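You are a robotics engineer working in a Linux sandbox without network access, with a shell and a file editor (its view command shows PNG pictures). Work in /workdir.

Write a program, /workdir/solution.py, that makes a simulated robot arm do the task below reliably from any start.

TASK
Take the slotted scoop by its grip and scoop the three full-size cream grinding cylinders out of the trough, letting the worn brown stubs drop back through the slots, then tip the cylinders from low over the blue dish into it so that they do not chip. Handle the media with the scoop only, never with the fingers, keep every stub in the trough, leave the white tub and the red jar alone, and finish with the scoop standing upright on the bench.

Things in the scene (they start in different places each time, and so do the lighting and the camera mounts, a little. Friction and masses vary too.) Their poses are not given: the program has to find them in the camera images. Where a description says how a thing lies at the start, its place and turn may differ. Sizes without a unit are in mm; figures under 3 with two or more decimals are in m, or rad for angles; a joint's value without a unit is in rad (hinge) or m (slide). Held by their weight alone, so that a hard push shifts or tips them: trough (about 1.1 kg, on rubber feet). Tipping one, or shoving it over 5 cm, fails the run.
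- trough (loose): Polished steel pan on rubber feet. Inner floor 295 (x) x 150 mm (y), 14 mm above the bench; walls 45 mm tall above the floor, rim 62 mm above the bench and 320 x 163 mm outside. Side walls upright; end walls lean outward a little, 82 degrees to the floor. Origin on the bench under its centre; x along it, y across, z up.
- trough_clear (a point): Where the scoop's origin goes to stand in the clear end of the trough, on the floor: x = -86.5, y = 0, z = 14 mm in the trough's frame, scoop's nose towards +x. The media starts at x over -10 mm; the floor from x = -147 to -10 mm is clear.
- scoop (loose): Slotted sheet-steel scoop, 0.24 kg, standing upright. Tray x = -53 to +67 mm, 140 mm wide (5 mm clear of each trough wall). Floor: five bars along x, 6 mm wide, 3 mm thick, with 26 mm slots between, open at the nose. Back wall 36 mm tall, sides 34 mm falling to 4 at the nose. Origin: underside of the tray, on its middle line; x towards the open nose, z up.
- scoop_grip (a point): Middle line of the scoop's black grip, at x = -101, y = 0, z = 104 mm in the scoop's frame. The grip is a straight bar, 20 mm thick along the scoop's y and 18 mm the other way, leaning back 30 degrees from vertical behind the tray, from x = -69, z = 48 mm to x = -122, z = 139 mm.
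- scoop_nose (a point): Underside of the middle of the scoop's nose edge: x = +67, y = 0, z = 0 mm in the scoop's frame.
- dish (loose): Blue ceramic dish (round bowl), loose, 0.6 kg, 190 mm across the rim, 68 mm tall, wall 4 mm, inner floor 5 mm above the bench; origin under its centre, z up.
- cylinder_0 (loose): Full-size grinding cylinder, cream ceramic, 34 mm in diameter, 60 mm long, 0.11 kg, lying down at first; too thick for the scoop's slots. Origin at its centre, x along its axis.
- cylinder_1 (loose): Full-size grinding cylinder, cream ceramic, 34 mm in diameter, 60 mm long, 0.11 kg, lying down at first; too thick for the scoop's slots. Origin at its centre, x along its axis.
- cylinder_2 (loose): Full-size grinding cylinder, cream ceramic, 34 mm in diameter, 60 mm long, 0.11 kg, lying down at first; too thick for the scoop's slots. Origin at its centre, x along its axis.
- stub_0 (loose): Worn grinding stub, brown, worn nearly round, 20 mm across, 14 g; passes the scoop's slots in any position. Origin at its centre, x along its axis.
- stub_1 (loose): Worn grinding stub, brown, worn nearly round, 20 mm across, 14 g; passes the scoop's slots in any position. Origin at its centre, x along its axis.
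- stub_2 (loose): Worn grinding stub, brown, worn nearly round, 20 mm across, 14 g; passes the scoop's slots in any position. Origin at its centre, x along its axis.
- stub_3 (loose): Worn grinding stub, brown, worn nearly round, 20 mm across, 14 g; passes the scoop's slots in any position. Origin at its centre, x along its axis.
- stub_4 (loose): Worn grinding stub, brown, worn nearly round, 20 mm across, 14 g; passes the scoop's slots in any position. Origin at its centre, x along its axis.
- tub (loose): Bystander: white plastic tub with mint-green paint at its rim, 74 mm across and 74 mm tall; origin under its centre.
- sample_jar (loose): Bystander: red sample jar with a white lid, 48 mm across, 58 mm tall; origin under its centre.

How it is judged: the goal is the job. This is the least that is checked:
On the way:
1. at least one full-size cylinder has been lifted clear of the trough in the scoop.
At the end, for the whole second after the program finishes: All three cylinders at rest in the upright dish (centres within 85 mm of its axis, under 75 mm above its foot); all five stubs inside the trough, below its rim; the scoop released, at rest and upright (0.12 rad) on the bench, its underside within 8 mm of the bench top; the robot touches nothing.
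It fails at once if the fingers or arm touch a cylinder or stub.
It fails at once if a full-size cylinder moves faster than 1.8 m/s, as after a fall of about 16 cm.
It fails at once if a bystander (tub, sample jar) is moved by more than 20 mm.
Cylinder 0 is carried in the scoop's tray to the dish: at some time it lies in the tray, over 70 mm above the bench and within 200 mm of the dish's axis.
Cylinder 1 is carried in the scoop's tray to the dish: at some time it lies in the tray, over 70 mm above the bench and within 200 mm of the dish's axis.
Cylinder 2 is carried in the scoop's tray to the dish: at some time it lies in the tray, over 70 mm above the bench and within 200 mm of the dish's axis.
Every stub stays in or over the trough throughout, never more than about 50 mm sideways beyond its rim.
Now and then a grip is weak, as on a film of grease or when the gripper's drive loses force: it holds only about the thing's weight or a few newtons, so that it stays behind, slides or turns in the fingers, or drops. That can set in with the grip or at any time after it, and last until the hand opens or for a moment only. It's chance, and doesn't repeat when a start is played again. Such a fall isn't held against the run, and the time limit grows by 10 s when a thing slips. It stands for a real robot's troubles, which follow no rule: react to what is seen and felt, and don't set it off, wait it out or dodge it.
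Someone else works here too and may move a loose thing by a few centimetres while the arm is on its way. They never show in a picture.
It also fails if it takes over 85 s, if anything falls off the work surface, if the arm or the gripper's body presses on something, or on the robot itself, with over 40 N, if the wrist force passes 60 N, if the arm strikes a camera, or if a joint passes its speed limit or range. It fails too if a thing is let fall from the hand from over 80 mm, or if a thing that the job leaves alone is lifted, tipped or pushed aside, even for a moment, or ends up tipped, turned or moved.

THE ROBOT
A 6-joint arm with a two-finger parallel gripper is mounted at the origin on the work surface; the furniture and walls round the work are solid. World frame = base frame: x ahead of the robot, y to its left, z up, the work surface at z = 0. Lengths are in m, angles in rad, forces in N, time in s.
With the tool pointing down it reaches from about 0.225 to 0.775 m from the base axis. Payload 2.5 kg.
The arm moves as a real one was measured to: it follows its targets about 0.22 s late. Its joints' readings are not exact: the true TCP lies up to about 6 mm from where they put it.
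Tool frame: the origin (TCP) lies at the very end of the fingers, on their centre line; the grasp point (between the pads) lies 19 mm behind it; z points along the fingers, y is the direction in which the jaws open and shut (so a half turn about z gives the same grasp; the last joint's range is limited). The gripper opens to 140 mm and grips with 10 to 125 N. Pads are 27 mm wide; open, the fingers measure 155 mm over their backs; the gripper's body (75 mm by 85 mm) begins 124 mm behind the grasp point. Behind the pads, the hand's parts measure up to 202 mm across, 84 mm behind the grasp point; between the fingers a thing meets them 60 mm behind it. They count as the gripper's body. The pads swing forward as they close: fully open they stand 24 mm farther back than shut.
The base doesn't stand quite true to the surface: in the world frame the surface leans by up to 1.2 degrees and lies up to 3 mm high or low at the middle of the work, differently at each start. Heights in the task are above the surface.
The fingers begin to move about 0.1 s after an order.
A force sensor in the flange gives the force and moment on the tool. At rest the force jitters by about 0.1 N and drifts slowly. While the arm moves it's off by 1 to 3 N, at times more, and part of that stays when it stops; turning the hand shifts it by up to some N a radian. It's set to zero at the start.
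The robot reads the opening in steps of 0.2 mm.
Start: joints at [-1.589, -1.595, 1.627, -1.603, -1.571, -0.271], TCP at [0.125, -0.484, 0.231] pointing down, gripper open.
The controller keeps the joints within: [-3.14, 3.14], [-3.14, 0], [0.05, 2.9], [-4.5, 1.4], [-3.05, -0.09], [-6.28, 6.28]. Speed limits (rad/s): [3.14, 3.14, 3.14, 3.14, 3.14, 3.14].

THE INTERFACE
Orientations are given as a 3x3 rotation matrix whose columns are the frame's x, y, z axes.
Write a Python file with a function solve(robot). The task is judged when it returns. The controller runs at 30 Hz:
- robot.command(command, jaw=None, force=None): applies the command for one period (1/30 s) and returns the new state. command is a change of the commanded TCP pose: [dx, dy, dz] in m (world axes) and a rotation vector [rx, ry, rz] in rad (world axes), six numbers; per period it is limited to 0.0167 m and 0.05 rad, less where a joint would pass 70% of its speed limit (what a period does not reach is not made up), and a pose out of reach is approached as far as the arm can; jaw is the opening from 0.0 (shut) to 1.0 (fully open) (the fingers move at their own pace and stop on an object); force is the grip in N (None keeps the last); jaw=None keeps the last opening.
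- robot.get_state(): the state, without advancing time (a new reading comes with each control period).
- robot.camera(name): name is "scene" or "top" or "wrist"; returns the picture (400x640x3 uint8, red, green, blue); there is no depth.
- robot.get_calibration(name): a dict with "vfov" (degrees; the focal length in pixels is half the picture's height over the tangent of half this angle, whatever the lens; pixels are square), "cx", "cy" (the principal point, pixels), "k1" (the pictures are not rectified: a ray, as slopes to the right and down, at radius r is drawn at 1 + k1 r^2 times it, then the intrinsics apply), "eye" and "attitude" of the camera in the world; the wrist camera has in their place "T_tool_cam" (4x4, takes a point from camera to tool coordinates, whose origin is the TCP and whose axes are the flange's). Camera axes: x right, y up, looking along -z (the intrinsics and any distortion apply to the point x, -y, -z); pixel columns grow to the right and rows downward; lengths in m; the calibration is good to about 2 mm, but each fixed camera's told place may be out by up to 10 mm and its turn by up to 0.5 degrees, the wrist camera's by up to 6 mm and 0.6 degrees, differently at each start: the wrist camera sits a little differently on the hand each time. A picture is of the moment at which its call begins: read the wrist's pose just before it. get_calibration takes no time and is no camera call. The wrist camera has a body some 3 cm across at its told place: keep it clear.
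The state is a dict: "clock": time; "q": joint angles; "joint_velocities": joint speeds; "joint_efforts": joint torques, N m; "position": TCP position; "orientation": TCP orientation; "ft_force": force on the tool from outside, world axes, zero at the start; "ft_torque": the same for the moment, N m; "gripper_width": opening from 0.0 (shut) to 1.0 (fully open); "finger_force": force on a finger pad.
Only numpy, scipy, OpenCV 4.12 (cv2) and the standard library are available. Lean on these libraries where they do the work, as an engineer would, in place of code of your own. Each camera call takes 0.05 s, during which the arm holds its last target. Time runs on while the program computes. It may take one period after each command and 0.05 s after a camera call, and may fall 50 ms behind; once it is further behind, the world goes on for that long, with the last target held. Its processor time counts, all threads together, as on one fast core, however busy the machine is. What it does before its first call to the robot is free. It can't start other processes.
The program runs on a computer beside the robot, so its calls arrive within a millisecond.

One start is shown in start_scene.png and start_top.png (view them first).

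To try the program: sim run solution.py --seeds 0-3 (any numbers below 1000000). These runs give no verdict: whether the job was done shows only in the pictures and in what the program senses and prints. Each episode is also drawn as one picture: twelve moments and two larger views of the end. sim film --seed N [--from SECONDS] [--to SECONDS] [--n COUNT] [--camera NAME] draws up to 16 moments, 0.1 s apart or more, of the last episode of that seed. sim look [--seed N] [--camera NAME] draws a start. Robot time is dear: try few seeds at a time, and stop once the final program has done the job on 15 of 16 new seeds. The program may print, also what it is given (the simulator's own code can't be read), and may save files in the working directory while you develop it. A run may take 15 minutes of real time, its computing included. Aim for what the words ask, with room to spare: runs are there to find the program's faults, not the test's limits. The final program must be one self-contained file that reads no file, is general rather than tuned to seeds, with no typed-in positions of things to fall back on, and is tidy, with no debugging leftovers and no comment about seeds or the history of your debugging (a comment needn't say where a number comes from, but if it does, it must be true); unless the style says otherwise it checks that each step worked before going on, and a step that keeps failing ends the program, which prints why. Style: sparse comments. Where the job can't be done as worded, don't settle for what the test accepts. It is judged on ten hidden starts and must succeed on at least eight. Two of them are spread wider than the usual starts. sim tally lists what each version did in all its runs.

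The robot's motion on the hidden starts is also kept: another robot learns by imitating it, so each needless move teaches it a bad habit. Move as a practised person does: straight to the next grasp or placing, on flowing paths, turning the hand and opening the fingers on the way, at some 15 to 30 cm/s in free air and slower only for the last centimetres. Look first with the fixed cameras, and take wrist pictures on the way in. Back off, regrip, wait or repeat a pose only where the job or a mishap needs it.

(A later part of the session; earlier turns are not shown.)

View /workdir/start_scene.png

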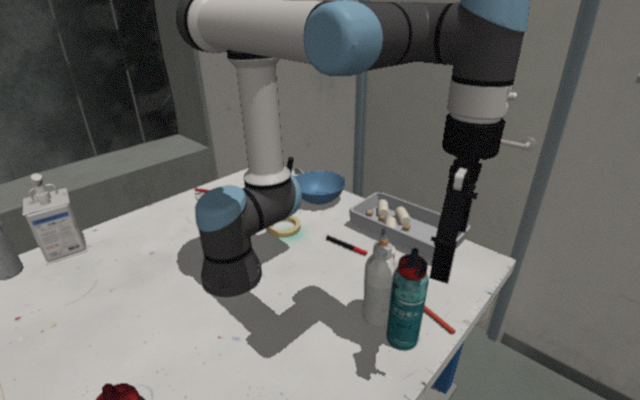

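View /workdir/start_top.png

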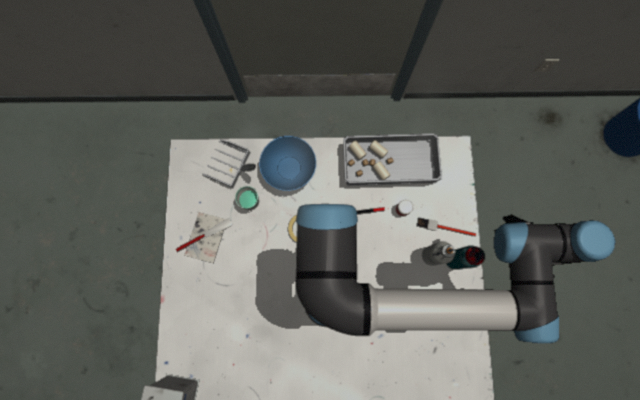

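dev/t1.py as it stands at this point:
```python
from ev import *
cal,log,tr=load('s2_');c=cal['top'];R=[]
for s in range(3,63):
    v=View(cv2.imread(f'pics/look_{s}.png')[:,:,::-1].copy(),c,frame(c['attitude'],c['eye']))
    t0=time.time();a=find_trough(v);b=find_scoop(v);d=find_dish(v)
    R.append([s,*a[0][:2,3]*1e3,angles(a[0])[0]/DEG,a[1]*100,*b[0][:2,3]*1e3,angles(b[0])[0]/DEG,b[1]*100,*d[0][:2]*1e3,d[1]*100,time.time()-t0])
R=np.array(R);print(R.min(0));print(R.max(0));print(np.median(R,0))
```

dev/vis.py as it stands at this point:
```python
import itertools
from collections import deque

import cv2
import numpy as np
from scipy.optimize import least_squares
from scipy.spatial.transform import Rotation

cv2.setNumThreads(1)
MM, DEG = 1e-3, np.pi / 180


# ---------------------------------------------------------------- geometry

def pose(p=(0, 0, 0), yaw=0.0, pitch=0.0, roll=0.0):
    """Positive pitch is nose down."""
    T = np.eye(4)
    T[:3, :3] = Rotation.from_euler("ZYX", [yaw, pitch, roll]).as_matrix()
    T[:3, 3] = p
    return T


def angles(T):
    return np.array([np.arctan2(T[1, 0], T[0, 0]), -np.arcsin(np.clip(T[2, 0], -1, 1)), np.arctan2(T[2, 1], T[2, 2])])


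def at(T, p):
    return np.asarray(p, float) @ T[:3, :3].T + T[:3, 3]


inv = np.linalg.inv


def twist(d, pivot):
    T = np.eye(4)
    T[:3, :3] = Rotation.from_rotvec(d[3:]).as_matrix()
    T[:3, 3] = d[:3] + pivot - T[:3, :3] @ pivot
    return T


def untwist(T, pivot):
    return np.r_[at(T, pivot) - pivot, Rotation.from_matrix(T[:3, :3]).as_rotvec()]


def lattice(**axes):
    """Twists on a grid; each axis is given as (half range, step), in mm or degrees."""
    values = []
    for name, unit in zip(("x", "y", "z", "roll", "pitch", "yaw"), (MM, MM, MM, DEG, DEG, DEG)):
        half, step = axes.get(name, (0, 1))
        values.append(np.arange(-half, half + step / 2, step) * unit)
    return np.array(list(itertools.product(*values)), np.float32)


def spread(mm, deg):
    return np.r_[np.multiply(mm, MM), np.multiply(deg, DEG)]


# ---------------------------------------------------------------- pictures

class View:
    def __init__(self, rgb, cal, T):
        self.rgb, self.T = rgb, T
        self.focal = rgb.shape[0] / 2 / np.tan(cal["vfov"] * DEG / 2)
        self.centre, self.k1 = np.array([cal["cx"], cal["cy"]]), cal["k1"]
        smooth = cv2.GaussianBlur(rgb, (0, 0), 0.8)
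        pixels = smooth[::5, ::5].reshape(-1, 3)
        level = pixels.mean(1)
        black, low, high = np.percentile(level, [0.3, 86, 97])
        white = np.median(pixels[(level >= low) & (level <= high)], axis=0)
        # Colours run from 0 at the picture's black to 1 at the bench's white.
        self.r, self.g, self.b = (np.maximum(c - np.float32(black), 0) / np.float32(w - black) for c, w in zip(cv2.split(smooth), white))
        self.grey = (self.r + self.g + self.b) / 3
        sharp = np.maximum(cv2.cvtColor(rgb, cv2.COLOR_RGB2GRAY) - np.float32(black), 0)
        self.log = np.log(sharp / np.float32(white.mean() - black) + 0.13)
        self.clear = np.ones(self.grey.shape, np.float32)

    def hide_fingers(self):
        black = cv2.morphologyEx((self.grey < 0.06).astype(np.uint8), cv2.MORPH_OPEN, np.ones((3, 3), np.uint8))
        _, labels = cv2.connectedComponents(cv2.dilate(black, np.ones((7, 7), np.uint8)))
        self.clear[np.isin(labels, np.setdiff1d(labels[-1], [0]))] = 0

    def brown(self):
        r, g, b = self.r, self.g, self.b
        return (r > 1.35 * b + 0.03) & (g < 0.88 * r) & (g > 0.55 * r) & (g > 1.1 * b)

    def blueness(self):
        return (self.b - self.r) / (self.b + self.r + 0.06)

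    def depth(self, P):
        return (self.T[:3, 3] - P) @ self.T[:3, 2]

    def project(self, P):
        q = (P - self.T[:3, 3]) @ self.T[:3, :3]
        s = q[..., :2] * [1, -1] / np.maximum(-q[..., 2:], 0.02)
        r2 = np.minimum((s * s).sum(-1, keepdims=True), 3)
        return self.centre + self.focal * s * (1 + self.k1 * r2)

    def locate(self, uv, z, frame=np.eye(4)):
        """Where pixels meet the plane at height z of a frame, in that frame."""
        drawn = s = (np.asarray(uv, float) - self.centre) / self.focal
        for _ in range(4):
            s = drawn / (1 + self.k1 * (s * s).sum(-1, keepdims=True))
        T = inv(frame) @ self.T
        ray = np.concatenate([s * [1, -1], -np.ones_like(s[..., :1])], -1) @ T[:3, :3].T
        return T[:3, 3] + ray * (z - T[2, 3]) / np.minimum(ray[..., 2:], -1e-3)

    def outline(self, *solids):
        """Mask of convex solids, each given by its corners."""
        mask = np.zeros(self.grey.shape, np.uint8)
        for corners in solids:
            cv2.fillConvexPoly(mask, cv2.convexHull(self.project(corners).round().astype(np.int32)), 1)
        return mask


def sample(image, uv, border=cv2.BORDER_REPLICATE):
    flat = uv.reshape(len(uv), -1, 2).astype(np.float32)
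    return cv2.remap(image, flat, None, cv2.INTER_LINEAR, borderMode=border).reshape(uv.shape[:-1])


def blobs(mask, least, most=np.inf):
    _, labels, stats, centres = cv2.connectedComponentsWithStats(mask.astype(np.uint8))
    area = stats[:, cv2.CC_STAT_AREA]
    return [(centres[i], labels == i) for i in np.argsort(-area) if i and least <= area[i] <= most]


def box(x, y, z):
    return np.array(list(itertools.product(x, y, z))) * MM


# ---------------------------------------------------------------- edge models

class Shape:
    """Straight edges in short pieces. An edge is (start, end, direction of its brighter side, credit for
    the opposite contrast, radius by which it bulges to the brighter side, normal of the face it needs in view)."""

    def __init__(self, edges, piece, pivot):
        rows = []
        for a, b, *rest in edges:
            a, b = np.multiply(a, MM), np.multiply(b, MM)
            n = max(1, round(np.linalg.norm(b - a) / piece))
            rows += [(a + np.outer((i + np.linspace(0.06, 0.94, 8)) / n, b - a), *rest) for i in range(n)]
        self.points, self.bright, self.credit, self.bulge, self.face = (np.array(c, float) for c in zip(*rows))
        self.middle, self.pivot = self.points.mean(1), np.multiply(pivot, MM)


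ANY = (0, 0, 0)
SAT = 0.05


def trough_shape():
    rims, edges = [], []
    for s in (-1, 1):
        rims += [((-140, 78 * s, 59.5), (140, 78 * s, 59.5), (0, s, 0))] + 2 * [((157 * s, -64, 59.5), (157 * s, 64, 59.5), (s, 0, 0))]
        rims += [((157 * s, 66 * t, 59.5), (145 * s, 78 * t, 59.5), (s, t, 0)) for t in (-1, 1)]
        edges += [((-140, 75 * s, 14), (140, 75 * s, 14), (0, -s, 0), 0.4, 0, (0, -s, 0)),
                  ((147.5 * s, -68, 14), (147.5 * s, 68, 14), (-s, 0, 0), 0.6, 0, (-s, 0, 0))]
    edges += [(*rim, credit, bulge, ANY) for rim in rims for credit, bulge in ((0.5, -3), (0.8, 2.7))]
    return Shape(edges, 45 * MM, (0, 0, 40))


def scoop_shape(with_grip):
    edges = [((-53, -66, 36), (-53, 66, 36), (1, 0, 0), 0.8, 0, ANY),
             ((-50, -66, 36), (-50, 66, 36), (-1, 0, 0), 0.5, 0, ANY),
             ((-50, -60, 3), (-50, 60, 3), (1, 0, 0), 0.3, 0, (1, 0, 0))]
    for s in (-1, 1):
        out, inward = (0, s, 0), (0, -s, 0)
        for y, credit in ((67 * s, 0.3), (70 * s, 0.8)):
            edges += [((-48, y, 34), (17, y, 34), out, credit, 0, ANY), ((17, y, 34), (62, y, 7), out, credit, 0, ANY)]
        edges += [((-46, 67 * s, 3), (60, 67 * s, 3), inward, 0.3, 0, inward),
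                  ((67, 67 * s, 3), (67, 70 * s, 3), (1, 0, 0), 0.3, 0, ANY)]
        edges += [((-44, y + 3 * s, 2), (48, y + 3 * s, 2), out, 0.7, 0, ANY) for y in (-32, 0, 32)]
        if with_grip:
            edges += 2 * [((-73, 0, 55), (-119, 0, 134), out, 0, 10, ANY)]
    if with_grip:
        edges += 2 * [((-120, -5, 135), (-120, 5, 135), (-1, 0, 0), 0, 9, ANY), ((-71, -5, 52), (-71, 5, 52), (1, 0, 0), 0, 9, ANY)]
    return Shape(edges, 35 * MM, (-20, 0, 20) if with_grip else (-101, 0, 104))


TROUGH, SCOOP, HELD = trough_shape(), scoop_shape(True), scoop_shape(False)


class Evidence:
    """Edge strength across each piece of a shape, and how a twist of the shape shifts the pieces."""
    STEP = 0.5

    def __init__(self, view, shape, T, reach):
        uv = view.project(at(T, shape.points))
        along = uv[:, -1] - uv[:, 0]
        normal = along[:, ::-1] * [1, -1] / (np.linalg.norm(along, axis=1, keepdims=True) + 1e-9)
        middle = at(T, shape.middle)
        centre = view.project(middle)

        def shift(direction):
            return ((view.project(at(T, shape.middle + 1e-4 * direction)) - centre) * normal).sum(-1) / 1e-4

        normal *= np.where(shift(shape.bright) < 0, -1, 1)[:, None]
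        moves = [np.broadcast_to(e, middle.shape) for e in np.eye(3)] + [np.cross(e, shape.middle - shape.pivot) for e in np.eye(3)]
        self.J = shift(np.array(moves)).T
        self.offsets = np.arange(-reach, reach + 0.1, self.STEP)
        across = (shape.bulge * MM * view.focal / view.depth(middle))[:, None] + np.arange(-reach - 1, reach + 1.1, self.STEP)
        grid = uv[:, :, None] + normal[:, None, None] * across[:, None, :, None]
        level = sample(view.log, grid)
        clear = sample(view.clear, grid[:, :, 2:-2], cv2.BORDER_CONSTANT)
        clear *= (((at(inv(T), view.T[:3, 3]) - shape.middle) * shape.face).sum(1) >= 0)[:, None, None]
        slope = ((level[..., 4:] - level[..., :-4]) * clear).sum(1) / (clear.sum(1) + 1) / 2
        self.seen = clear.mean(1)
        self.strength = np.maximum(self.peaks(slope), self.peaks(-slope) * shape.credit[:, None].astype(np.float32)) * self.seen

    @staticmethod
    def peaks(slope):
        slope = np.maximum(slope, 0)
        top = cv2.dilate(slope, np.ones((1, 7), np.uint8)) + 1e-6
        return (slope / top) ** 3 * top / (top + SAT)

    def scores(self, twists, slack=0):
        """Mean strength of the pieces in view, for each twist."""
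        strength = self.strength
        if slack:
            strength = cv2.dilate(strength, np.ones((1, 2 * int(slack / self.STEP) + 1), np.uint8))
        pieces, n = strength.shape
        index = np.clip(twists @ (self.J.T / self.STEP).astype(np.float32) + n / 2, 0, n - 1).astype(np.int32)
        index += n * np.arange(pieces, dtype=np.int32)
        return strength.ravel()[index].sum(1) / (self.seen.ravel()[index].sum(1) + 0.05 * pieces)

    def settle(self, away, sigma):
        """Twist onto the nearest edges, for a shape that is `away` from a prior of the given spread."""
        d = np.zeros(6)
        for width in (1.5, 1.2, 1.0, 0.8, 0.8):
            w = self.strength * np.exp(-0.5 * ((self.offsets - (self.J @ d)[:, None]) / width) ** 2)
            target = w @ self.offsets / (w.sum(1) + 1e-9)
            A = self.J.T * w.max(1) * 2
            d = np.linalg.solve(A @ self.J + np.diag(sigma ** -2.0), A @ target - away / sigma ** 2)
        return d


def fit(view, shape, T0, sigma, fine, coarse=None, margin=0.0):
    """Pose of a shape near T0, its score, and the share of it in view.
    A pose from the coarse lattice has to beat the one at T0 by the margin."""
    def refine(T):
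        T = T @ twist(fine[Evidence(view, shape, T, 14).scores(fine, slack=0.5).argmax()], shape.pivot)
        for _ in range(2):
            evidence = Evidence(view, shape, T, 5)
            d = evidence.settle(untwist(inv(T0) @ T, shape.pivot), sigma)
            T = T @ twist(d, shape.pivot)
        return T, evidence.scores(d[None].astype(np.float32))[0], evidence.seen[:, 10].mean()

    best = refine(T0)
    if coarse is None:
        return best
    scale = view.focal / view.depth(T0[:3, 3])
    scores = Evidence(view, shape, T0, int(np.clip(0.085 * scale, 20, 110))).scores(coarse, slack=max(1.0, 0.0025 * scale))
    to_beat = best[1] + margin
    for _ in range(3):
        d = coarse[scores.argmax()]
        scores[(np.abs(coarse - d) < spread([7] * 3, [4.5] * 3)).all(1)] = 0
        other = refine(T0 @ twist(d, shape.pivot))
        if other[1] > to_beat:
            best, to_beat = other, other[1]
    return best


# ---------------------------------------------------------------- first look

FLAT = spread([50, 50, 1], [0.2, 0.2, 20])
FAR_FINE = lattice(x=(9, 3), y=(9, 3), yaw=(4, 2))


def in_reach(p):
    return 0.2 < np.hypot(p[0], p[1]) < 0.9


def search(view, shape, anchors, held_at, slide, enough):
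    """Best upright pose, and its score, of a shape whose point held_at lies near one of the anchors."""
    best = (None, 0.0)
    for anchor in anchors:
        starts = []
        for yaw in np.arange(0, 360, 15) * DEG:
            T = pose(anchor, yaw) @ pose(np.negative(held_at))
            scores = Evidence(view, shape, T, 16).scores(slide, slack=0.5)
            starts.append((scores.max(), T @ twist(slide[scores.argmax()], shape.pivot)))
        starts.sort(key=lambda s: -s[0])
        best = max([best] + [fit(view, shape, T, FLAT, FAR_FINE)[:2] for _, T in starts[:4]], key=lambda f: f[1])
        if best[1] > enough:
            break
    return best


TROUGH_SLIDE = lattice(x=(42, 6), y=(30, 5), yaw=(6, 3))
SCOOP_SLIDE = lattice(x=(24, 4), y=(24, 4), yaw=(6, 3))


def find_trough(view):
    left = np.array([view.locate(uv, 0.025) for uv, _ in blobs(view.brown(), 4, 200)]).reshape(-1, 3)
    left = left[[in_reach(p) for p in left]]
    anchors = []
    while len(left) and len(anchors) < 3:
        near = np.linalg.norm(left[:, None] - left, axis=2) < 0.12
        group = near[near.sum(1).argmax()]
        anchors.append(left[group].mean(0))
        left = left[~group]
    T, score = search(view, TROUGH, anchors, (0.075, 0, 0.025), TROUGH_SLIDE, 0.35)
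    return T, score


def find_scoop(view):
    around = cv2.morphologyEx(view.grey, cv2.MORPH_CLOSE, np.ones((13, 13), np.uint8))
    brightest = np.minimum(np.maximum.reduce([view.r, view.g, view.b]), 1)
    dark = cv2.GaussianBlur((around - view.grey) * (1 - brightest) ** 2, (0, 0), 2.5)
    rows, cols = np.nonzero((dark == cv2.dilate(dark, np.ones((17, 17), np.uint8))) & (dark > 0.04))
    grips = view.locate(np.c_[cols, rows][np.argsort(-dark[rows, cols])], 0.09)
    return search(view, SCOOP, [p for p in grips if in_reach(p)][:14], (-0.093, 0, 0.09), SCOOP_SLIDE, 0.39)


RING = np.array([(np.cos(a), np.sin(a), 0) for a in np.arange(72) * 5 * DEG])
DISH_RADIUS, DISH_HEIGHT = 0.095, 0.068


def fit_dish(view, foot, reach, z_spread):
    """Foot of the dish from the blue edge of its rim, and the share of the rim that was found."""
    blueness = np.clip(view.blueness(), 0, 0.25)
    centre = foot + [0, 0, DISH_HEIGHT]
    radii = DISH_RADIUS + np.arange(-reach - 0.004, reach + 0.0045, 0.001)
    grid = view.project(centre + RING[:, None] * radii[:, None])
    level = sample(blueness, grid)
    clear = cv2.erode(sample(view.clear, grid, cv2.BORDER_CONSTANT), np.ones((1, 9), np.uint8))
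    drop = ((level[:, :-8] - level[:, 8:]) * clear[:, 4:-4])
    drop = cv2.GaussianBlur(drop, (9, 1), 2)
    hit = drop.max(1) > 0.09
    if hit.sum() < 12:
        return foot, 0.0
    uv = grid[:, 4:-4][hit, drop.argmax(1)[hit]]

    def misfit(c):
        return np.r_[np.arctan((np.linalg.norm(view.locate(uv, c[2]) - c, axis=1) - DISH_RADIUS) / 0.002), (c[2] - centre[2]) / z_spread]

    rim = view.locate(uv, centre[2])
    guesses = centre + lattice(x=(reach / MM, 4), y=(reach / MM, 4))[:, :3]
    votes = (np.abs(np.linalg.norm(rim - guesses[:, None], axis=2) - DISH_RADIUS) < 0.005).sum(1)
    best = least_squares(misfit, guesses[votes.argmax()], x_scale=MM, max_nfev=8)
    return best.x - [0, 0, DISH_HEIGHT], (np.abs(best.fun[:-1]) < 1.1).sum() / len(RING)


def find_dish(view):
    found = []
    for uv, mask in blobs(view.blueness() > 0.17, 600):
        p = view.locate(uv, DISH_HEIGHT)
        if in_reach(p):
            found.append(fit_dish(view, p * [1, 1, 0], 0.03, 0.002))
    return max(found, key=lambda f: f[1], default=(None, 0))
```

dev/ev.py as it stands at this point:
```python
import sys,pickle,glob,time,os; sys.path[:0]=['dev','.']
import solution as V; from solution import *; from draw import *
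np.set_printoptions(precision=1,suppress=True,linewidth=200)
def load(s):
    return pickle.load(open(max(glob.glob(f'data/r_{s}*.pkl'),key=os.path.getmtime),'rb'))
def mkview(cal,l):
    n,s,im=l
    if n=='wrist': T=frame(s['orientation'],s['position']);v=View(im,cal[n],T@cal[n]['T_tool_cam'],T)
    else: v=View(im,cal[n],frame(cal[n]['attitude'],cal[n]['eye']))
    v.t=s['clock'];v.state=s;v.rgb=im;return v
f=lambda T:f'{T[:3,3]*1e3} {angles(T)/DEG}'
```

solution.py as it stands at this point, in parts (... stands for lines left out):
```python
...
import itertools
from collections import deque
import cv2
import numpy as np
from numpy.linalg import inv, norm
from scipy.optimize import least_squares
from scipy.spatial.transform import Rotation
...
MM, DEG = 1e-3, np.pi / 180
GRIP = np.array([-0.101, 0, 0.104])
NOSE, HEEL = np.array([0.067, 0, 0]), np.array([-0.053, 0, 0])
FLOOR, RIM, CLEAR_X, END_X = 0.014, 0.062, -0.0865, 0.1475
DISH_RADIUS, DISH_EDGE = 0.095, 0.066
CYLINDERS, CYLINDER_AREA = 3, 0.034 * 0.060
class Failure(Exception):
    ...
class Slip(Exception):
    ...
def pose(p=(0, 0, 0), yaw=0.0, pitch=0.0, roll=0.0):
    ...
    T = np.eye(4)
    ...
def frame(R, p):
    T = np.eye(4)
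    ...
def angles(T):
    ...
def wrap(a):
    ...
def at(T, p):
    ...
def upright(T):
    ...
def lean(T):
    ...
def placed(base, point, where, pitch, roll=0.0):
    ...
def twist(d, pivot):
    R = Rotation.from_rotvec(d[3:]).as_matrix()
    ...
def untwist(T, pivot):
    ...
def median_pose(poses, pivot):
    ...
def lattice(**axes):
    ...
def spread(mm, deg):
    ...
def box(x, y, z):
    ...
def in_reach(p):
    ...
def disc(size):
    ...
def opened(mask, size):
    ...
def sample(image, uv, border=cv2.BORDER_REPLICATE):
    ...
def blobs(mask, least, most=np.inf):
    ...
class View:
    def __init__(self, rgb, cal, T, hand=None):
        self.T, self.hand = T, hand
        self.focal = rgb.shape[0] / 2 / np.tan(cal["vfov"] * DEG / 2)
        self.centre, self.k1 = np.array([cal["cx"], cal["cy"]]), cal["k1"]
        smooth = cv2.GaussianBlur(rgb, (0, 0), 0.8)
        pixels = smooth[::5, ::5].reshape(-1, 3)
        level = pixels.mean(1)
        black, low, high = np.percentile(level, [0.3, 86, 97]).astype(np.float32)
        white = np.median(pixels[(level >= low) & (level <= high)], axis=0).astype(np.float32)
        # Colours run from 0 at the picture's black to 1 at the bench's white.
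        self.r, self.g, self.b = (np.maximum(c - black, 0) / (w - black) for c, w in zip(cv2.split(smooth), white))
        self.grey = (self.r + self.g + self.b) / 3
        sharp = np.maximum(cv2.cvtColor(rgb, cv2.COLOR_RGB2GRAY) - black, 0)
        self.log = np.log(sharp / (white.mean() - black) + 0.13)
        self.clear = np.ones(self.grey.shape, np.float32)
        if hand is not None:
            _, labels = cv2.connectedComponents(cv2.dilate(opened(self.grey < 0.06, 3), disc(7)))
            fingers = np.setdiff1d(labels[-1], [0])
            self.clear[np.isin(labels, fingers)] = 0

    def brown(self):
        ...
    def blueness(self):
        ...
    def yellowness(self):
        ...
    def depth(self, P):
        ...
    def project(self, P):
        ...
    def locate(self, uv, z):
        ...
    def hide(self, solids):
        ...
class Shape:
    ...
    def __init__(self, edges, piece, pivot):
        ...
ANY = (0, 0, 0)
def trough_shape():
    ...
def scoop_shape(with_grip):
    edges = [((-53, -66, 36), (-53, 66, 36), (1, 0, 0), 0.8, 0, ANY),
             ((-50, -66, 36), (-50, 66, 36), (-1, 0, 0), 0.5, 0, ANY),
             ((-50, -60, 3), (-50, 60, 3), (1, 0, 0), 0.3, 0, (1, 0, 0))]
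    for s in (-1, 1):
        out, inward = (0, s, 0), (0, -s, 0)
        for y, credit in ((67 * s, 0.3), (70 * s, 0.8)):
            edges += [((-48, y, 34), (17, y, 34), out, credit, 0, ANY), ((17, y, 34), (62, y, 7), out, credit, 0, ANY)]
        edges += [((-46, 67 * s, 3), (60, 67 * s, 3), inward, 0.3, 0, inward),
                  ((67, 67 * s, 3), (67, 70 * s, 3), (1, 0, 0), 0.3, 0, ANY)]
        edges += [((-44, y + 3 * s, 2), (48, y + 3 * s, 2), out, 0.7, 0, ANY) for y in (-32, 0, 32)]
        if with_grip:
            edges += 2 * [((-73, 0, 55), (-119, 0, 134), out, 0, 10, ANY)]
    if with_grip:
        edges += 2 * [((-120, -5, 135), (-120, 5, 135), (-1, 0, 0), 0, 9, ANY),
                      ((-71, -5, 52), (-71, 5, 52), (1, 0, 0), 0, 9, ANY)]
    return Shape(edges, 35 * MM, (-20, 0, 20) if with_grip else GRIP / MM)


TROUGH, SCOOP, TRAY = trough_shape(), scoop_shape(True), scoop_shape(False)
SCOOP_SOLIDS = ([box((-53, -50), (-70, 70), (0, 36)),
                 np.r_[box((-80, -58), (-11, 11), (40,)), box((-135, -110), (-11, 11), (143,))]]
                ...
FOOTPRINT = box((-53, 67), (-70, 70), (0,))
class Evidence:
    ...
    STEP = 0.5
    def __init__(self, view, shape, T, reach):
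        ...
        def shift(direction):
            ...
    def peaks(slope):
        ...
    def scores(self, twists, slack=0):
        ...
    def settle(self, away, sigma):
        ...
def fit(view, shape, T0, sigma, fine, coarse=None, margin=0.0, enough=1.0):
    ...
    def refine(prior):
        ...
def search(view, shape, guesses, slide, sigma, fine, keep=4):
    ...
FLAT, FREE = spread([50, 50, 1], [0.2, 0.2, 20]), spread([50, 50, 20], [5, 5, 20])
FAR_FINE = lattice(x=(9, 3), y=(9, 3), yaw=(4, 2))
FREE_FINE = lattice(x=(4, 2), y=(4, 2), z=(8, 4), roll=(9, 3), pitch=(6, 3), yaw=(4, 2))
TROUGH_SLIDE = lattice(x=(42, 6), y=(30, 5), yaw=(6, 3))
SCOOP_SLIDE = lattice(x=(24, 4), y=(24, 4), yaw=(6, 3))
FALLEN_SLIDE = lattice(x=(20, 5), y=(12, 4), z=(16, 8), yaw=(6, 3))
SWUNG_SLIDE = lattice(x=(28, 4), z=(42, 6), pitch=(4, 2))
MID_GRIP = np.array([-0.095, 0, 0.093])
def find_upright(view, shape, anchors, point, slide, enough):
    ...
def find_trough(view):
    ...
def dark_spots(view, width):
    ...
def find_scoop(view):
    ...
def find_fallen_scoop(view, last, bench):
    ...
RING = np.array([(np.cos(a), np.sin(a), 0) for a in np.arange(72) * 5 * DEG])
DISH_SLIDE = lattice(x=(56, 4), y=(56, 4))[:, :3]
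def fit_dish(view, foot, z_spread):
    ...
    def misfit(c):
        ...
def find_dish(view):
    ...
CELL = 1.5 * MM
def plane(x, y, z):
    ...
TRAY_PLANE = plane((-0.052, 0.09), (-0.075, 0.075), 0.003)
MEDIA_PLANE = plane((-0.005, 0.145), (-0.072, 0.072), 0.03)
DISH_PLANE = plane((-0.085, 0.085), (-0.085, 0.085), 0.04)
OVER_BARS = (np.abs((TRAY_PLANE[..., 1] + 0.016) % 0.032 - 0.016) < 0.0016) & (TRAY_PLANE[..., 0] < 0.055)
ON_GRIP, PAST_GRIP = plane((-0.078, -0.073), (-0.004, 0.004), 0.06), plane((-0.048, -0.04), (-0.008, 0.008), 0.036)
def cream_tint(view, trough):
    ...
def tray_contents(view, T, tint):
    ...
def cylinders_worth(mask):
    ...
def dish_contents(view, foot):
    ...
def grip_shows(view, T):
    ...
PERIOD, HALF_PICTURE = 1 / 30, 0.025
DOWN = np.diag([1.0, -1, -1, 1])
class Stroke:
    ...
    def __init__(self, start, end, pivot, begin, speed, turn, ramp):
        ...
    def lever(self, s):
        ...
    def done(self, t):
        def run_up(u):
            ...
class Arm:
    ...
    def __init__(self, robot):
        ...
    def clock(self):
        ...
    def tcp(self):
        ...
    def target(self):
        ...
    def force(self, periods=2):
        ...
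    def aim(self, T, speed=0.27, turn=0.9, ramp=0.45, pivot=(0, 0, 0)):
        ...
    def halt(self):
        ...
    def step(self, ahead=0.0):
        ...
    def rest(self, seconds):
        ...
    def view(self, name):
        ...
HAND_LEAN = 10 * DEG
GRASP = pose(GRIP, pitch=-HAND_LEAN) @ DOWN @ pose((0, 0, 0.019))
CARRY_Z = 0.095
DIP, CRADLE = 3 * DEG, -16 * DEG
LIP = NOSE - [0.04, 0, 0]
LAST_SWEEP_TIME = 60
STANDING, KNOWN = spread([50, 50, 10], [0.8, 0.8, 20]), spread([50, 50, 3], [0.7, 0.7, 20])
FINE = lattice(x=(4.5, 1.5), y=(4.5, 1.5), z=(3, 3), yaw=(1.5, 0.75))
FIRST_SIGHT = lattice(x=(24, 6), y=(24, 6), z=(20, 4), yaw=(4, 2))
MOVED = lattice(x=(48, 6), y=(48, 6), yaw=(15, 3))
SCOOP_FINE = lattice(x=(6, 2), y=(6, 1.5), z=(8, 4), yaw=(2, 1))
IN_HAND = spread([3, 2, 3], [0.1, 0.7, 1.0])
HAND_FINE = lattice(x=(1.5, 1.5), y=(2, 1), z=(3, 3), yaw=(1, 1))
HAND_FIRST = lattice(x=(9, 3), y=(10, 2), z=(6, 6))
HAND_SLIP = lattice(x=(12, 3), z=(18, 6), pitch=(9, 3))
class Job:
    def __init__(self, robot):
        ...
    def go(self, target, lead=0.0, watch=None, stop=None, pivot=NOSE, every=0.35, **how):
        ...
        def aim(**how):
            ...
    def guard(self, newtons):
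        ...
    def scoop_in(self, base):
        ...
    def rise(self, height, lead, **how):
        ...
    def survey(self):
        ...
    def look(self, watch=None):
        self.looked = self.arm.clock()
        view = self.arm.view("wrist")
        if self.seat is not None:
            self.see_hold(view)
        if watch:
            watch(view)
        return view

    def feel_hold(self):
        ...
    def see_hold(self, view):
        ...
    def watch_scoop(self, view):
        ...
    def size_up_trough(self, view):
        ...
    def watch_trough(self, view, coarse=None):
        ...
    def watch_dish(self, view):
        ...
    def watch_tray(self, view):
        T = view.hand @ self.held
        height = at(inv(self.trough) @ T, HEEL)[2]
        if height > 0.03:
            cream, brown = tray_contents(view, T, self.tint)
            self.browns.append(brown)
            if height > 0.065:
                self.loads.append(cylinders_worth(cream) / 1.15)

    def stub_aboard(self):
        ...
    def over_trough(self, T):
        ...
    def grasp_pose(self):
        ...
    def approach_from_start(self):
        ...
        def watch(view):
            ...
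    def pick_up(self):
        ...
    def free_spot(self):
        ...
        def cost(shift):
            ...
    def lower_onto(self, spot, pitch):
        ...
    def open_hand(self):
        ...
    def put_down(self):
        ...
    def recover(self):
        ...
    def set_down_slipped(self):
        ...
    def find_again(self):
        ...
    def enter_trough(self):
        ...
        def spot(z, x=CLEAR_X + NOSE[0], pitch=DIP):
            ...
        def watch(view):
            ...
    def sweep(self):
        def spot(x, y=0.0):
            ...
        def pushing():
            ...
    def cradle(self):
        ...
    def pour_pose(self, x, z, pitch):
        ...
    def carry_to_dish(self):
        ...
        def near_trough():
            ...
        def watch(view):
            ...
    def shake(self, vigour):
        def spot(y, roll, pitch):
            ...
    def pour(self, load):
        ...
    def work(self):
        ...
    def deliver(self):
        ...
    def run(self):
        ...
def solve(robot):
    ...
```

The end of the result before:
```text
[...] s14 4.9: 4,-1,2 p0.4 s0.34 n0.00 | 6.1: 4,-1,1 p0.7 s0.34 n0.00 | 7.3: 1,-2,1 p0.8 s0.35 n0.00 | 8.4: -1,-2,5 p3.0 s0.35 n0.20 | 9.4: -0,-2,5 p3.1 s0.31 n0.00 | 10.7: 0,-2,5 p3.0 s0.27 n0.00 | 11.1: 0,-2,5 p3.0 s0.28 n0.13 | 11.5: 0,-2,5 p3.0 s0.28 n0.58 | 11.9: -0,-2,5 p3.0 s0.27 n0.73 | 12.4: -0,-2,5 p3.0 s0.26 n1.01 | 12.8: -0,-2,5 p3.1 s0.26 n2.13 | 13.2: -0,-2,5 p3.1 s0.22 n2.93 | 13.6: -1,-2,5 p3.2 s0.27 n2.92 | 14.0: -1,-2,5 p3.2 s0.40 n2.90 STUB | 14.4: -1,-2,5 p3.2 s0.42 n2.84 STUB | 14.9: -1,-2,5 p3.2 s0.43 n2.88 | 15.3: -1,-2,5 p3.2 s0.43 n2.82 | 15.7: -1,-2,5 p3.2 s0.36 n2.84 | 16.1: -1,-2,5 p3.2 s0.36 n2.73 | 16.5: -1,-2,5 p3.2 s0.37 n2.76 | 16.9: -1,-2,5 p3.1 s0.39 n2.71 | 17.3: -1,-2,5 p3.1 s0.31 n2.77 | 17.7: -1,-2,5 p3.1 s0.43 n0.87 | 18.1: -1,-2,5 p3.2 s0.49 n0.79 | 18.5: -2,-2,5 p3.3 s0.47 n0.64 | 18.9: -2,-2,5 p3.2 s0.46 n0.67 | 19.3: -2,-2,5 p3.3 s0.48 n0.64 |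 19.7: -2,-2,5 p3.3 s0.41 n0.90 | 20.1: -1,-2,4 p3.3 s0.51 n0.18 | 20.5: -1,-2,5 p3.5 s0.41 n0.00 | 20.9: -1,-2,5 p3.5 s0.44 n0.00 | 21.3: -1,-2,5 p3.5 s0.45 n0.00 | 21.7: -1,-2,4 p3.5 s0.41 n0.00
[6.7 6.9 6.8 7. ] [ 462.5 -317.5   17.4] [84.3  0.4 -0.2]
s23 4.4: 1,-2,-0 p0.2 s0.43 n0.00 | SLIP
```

```bash
cd /workdir; cat > dev/t11.py <<'E'
from ev import *
ims=[]
for s,t,d in (('s14',5.3,(-3.3,-1.3,.7,0,.5,.5)),('s14',14.9,(-4,-1.5,-.8,0,.4,.6)),('s20',7.7,(-2,-.9,.8,0,0,.8)),('s2_',6.5,(3,-2.3,-.5,0,.4,.3)),('s8',7.2,(-1.5,1.1,1.3,0,.5,-.4)),('s23',4.4,(0,-2,1,0,.5,.7))):
    cal,log,tr=load(s);v=mkview(cal,min(log[1:-1],key=lambda l:abs(l[1]['clock']-t)))
    T=v.hand@inv(GRASP)@twist(np.array(d)*spread([1]*3,[1]*3),GRIP)
    v.rgb=np.clip((v.rgb/255.)**.7*270,0,255).astype(np.uint8)
    a=overlay(V,v,[(SCOOP,T)],(210,55,160,170),4);b=overlay(V,v,[],(210,55,160,170),4);a[:,320:]=b[:,320:];ims.append(a)
sheet(ims,3)
E
python3 dev/t11.py
```

View /workdir/m.png

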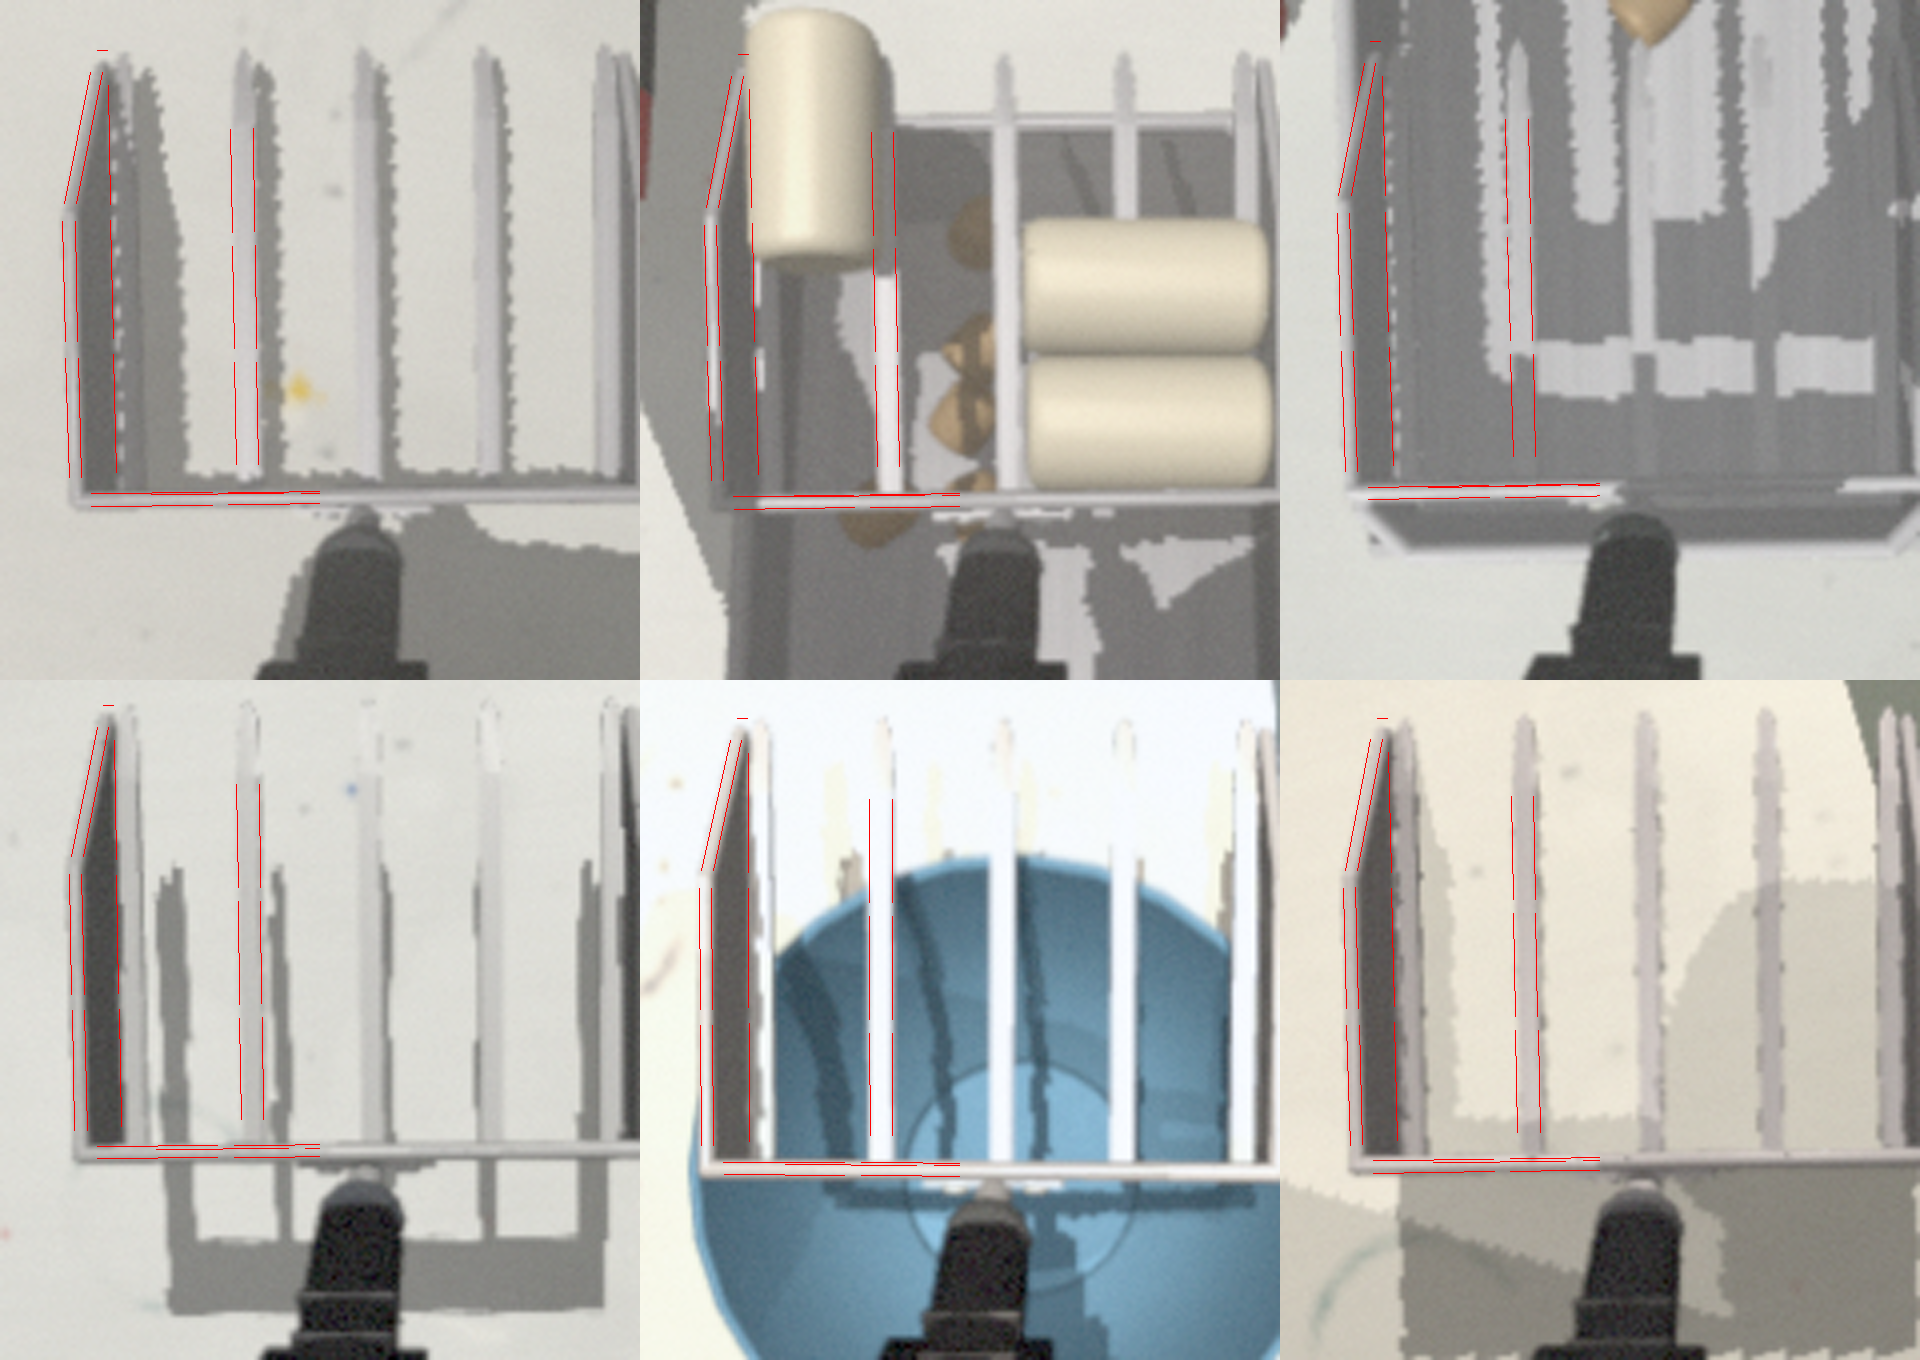

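```bash
cd /workdir; python3 - <<'E'
s=open('solution.py').read()
def rep(a,b,n=1):
    global s
    assert s.count(a)>=1,a
    s=s.replace(a,b)
rep("((67, 67 * s, 3), (67, 70 * s, 3), (1, 0, 0), 0.3, 0, ANY)]","((64, 66 * s, 4), (64, 69 * s, 4), (1, 0, 0), 0.3, 0, ANY)]")
rep('''    if with_grip:
        edges += 2 * [((-120, -5, 135), (-120, 5, 135), (-1, 0, 0), 0, 9, ANY),
                      ((-71, -5, 52), (-71, 5, 52), (1, 0, 0), 0, 9, ANY)]
''','''    for s in (-1, 0, 0, 1):
        edges += [((-68 + 2 * s, -3, 47), (-68 - 2 * s, 3, 47), (3, 2 * s, 0), 0, 9.5, ANY)]
    if with_grip:
        edges += 2 * [((-120, -5, 135), (-120, 5, 135), (-1, 0, 0), 0, 9, ANY)]
''')
rep('''        if hand is not None:
            _, labels = cv2.connectedComponents(cv2.dilate(opened(self.grey < 0.06, 3), disc(7)))
            fingers = np.setdiff1d(labels[-1], [0])
            self.clear[np.isin(labels, fingers)] = 0
''','''
    def hide_fingers(self):
        _, labels = cv2.connectedComponents(cv2.dilate(opened(self.grey < 0.06, 3), disc(7)))
        self.clear[np.isin(labels, np.setdiff1d(labels[-1], [0]))] = 0
''')
rep('''            self.see_hold(view)
        if watch:
''','''            self.see_hold(view)
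        view.hide_fingers()
        if watch:
''')
rep("cylinders_worth(cream) / 1.15","cylinders_worth(cream) / 1.1")
open('solution.py','w').write(s)
t=open('dev/ev.py').read()
t=t.replace("def mkview(cal,l):","def mkview(cal,l,hide=True):").replace("    v.t=s","    if hide and n=='wrist': v.hide_fingers()\n    v.t=s")
open('dev/ev.py','w').write(t)
E
cat > dev/t12.py <<'E'
from ev import *
for s in ('s2_','s20','s8','s14'):
    cal,log,tr=load(s);o=[];p=[]
    class R:
        def get_state(s): return tr[0][1]
    j=Job(R());j.held=j.seat=j.anchor=inv(GRASP)
    for l in log[1:]:
        if l[0]!='wrist' or l[1]['gripper_width']>.2: continue
        v=mkview(cal,l,False)
        T,sc,_=fit(v,TRAY,v.hand@inv(GRASP),IN_HAND,HAND_FINE,HAND_FIRST);u=untwist(GRASP@inv(v.hand)@T,GRIP)/spread([1]*3,[1]*3);p.append('%.0f,%.0f'%(u[0],u[2]))
        try:j.see_hold(v)
        except Slip: o.append('SLIP');break
        u=untwist(GRASP@j.held,GRIP)/spread([1]*3,[1]*3)
        o.append('%.0f,%.0f,p%.1f(%.2f)%s'%(u[0],u[2],u[4],j.hold_scores[-1],'D' if j.doubts else ''))
    print(s,'fresh',' '.join(p));print(s,'track',' '.join(o[::2]))
    j=Job(R());j.scoop=find_scoop(mkview(cal,log[0]))[0];o=[]
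    for l in log[1:]:
        if l[1]['gripper_width']<.2: break
        v=mkview(cal,l)
        if norm(v.hand[:2,3]-at(j.scoop,GRIP)[:2])<.24: j.watch_scoop(v);o.append(f(j.scoop)+str(j.scoop_seen))
    print('  ','\n   '.join(o))
E
export OMP_NUM_THREADS=1 OPENBLAS_NUM_THREADS=1; python3 dev/t12.py; python3 dev/t1.py
```

```text
s2_ fresh 3,-2 2,-2 2,-3 2,-3 2,-1 2,-3 2,-3 2,-2 4,1 4,1 4,1 4,1 4,1 4,1 4,2 4,2 4,2 4,2 4,1 2,-1 3,1 2,-3 2,-1 2,-1 2,-3 2,-1 2,-3 2,-3 2,-1 2,-1 2,-3 2,-3 -4,-3 2,-4 2,-3 2,-3 2,-0 2,-0 1,-4 1,-4 1,-4 1,-4
s2_ track 3,-2,p-0.4(0.41) 2,-2,p-0.3(0.46) 2,-2,p-0.3(0.47) 2,-2,p-0.3(0.34) 2,-2,p-0.4(0.38) 3,-1,p-0.4(0.38) 3,-1,p-0.4(0.39) 3,-1,p-0.5(0.40) 3,-1,p-0.4(0.44) 3,-1,p-0.6(0.38) 2,-1,p-0.5(0.43) 2,-2,p-0.2(0.47) 2,-2,p-0.1(0.49) 2,-2,p-0.1(0.48) 2,-2,p-0.1(0.44) 2,-2,p-0.2(0.46) 2,-2,p-0.3(0.46) 2,-3,p-0.0(0.45) 2,-3,p-0.2(0.42) 1,-3,p-0.1(0.48) 1,-3,p0.0(0.47)
   [457.3  98.8  -5.7] [88. -0.  0.]True
   [457.9  95.1   1.2] [86.7 -0.   0. ]True
   [458.8  94.9   2.2] [86.6 -0.   0. ]True
   [459.3  91.6   3.1] [86.4 -0.   0. ]True
   [475.3  85.9   2.7] [86.5 -0.   0. ]True
s20 fresh -0,3 -0,2 -0,1 -0,2 -1,1 -1,1 -1,1 -1,0 -2,0 -2,0 -0,2 -1,1 -0,1 -1,1 -1,1 -1,1 -1,1 -2,1 -2,1 -2,1 -2,-0 -1,0 -1,-0 -1,-0 -1,0 -1,0 -1,2 -2,1 -1,0 -1,-0 -1,-1 -2,-1 -2,-1 -2,-1 -2,-0 -2,0 -2,-1 -2,-1 -2,-1
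s20 track -0,3,p0.7(0.35) 0,3,p1.0(0.41) 0,2,p1.0(0.42) -0,2,p0.9(0.40) -0,2,p0.9(0.33) -0,2,p0.9(0.34) 0,3,p0.9(0.33) -0,3,p0.9(0.33) -0,3,p0.9(0.31) -1,2,p0.9(0.32) -1,2,p0.9(0.37) -1,2,p1.1(0.37) -0,2,p1.1(0.37) -1,2,p1.1(0.40) -1,2,p1.0(0.38) -0,2,p1.0(0.41) -1,1,p1.1(0.45) -1,1,p1.1(0.39) -1,1,p1.0(0.43) -1,1,p1.5(0.41)
   [455.4  72.3   5.1] [70.5 -0.   0. ]True
   [454.6  70.6   6.1] [69.8 -0.   0. ]True
   [433.7  86.6   4.4] [69.4 -0.   0. ]True
   [433.7  87.3   5. ] [69.2 -0.   0. ]True
   [433.6  86.6   6.3] [69.6 -0.   0. ]True
s8 fresh -1,2 -1,0 -1,0 -7,1 -1,1 -1,1 -2,1 -2,1 -2,1 -2,0 -1,0 -2,-0 -1,-0 -0,3 -1,1 -1,2 -1,1 -2,-4 -2,0 -2,0 -2,1 -3,0 -3,1 -3,-3 -9,-9 -9,-9 -9,-10 -9,-9 -9,-8 -8,-7 -9,-8 -10,-8 -9,-8 -10,-8 -10,-8 -10,-9 -9,-10 -11,4 -11,-10 -10,-11 -12,4 -9,-10
s8 track -1,2,p0.5(0.37) -1,2,p0.7(0.39) -1,2,p0.7(0.38) -1,2,p0.8(0.51) -1,2,p0.6(0.38) -1,1,p0.6(0.33) -1,1,p0.7(0.36) -1,2,p0.6(0.34) -1,2,p0.7(0.34) -1,2,p0.7(0.34) -2,2,p0.6(0.35) -2,2,p0.5(0.40) -3,-0,p1.0(0.39) -6,-5,p3.8(0.41) -5,-4,p3.8(0.41) -5,-4,p3.8(0.44) -6,-4,p4.0(0.39) -6,-4,p4.0(0.41) -6,-5,p4.0(0.42) -7,-5,p4.1(0.36)D -4,-2,p6.5(0.39)
   [475.1 345.7   0.6] [82.1 -0.   0. ]True
   [474.6 345.7   0.5] [82.4 -0.   0. ]True
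   [474.4 345.3  -1.8] [82.1 -0.   0. ]True
   [482.  353.5   2.4] [81.7 -0.   0. ]True
   [482.6 357.1   1.1] [82.1 -0.   0. ]True
s14 fresh -3,0 -3,-0 -3,1 -3,2 -3,1 -3,2 -3,1 -4,-2 -3,-2 -3,-0 -3,-0 -3,-0 -3,-1 -2,2 -2,2 -3,0 -2,1 -3,1 -3,-0 -3,-0 -3,1 -3,-1 -4,-1 -5,-1 -4,0 -4,1 -3,1 -3,-0 -3,1 -4,-0 -3,0 -4,-1 -4,-1 -4,-3 -3,-1 -4,-1 -4,-1 -4,-1 -4,-1 -4,-1 -4,0 -4,0
s14 track -3,0,p0.4(0.38) -3,0,p0.7(0.44) -3,1,p0.7(0.46) -3,0,p0.6(0.40) -3,0,p0.6(0.34) -3,0,p0.6(0.33) -3,0,p0.5(0.34) -2,1,p0.5(0.31) -3,0,p0.5(0.31) -3,0,p0.5(0.29) -3,0,p0.5(0.28) -3,-0,p0.6(0.46) -4,-0,p0.7(0.48) -4,-0,p0.7(0.41) -4,-0,p0.6(0.43) -3,0,p0.6(0.35) -4,-0,p0.7(0.43) -3,-0,p0.7(0.46) -4,-1,p0.8(0.42) -4,-0,p1.0(0.42) -4,-0,p1.0(0.42)
   [463.8 353.4   5.4] [102.2  -0.    0. ]True
   [463.9 354.2   3.7] [102.1  -0.    0. ]True
   [463.7 354.6   2.6] [102.1  -0.    0. ]True
   [463.6 354.1   3.6] [102.2  -0.    0. ]True
   [463.7 353.7   4.1] [102.1  -0.    0. ]True
[   3.   366.3 -373.4   73.9   27.9  414.4   50.3   60.1   39.7  349.5  -12.8   54.2    0.2]
[  62.   479.  -146.6   98.5   46.4  517.2  400.9  121.3   56.   521.2  468.   100.     0.9]
[  32.5  433.5 -275.3   86.9   34.7  459.6  313.5   89.9   46.7  455.2  154.1  100.     0.4]
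```

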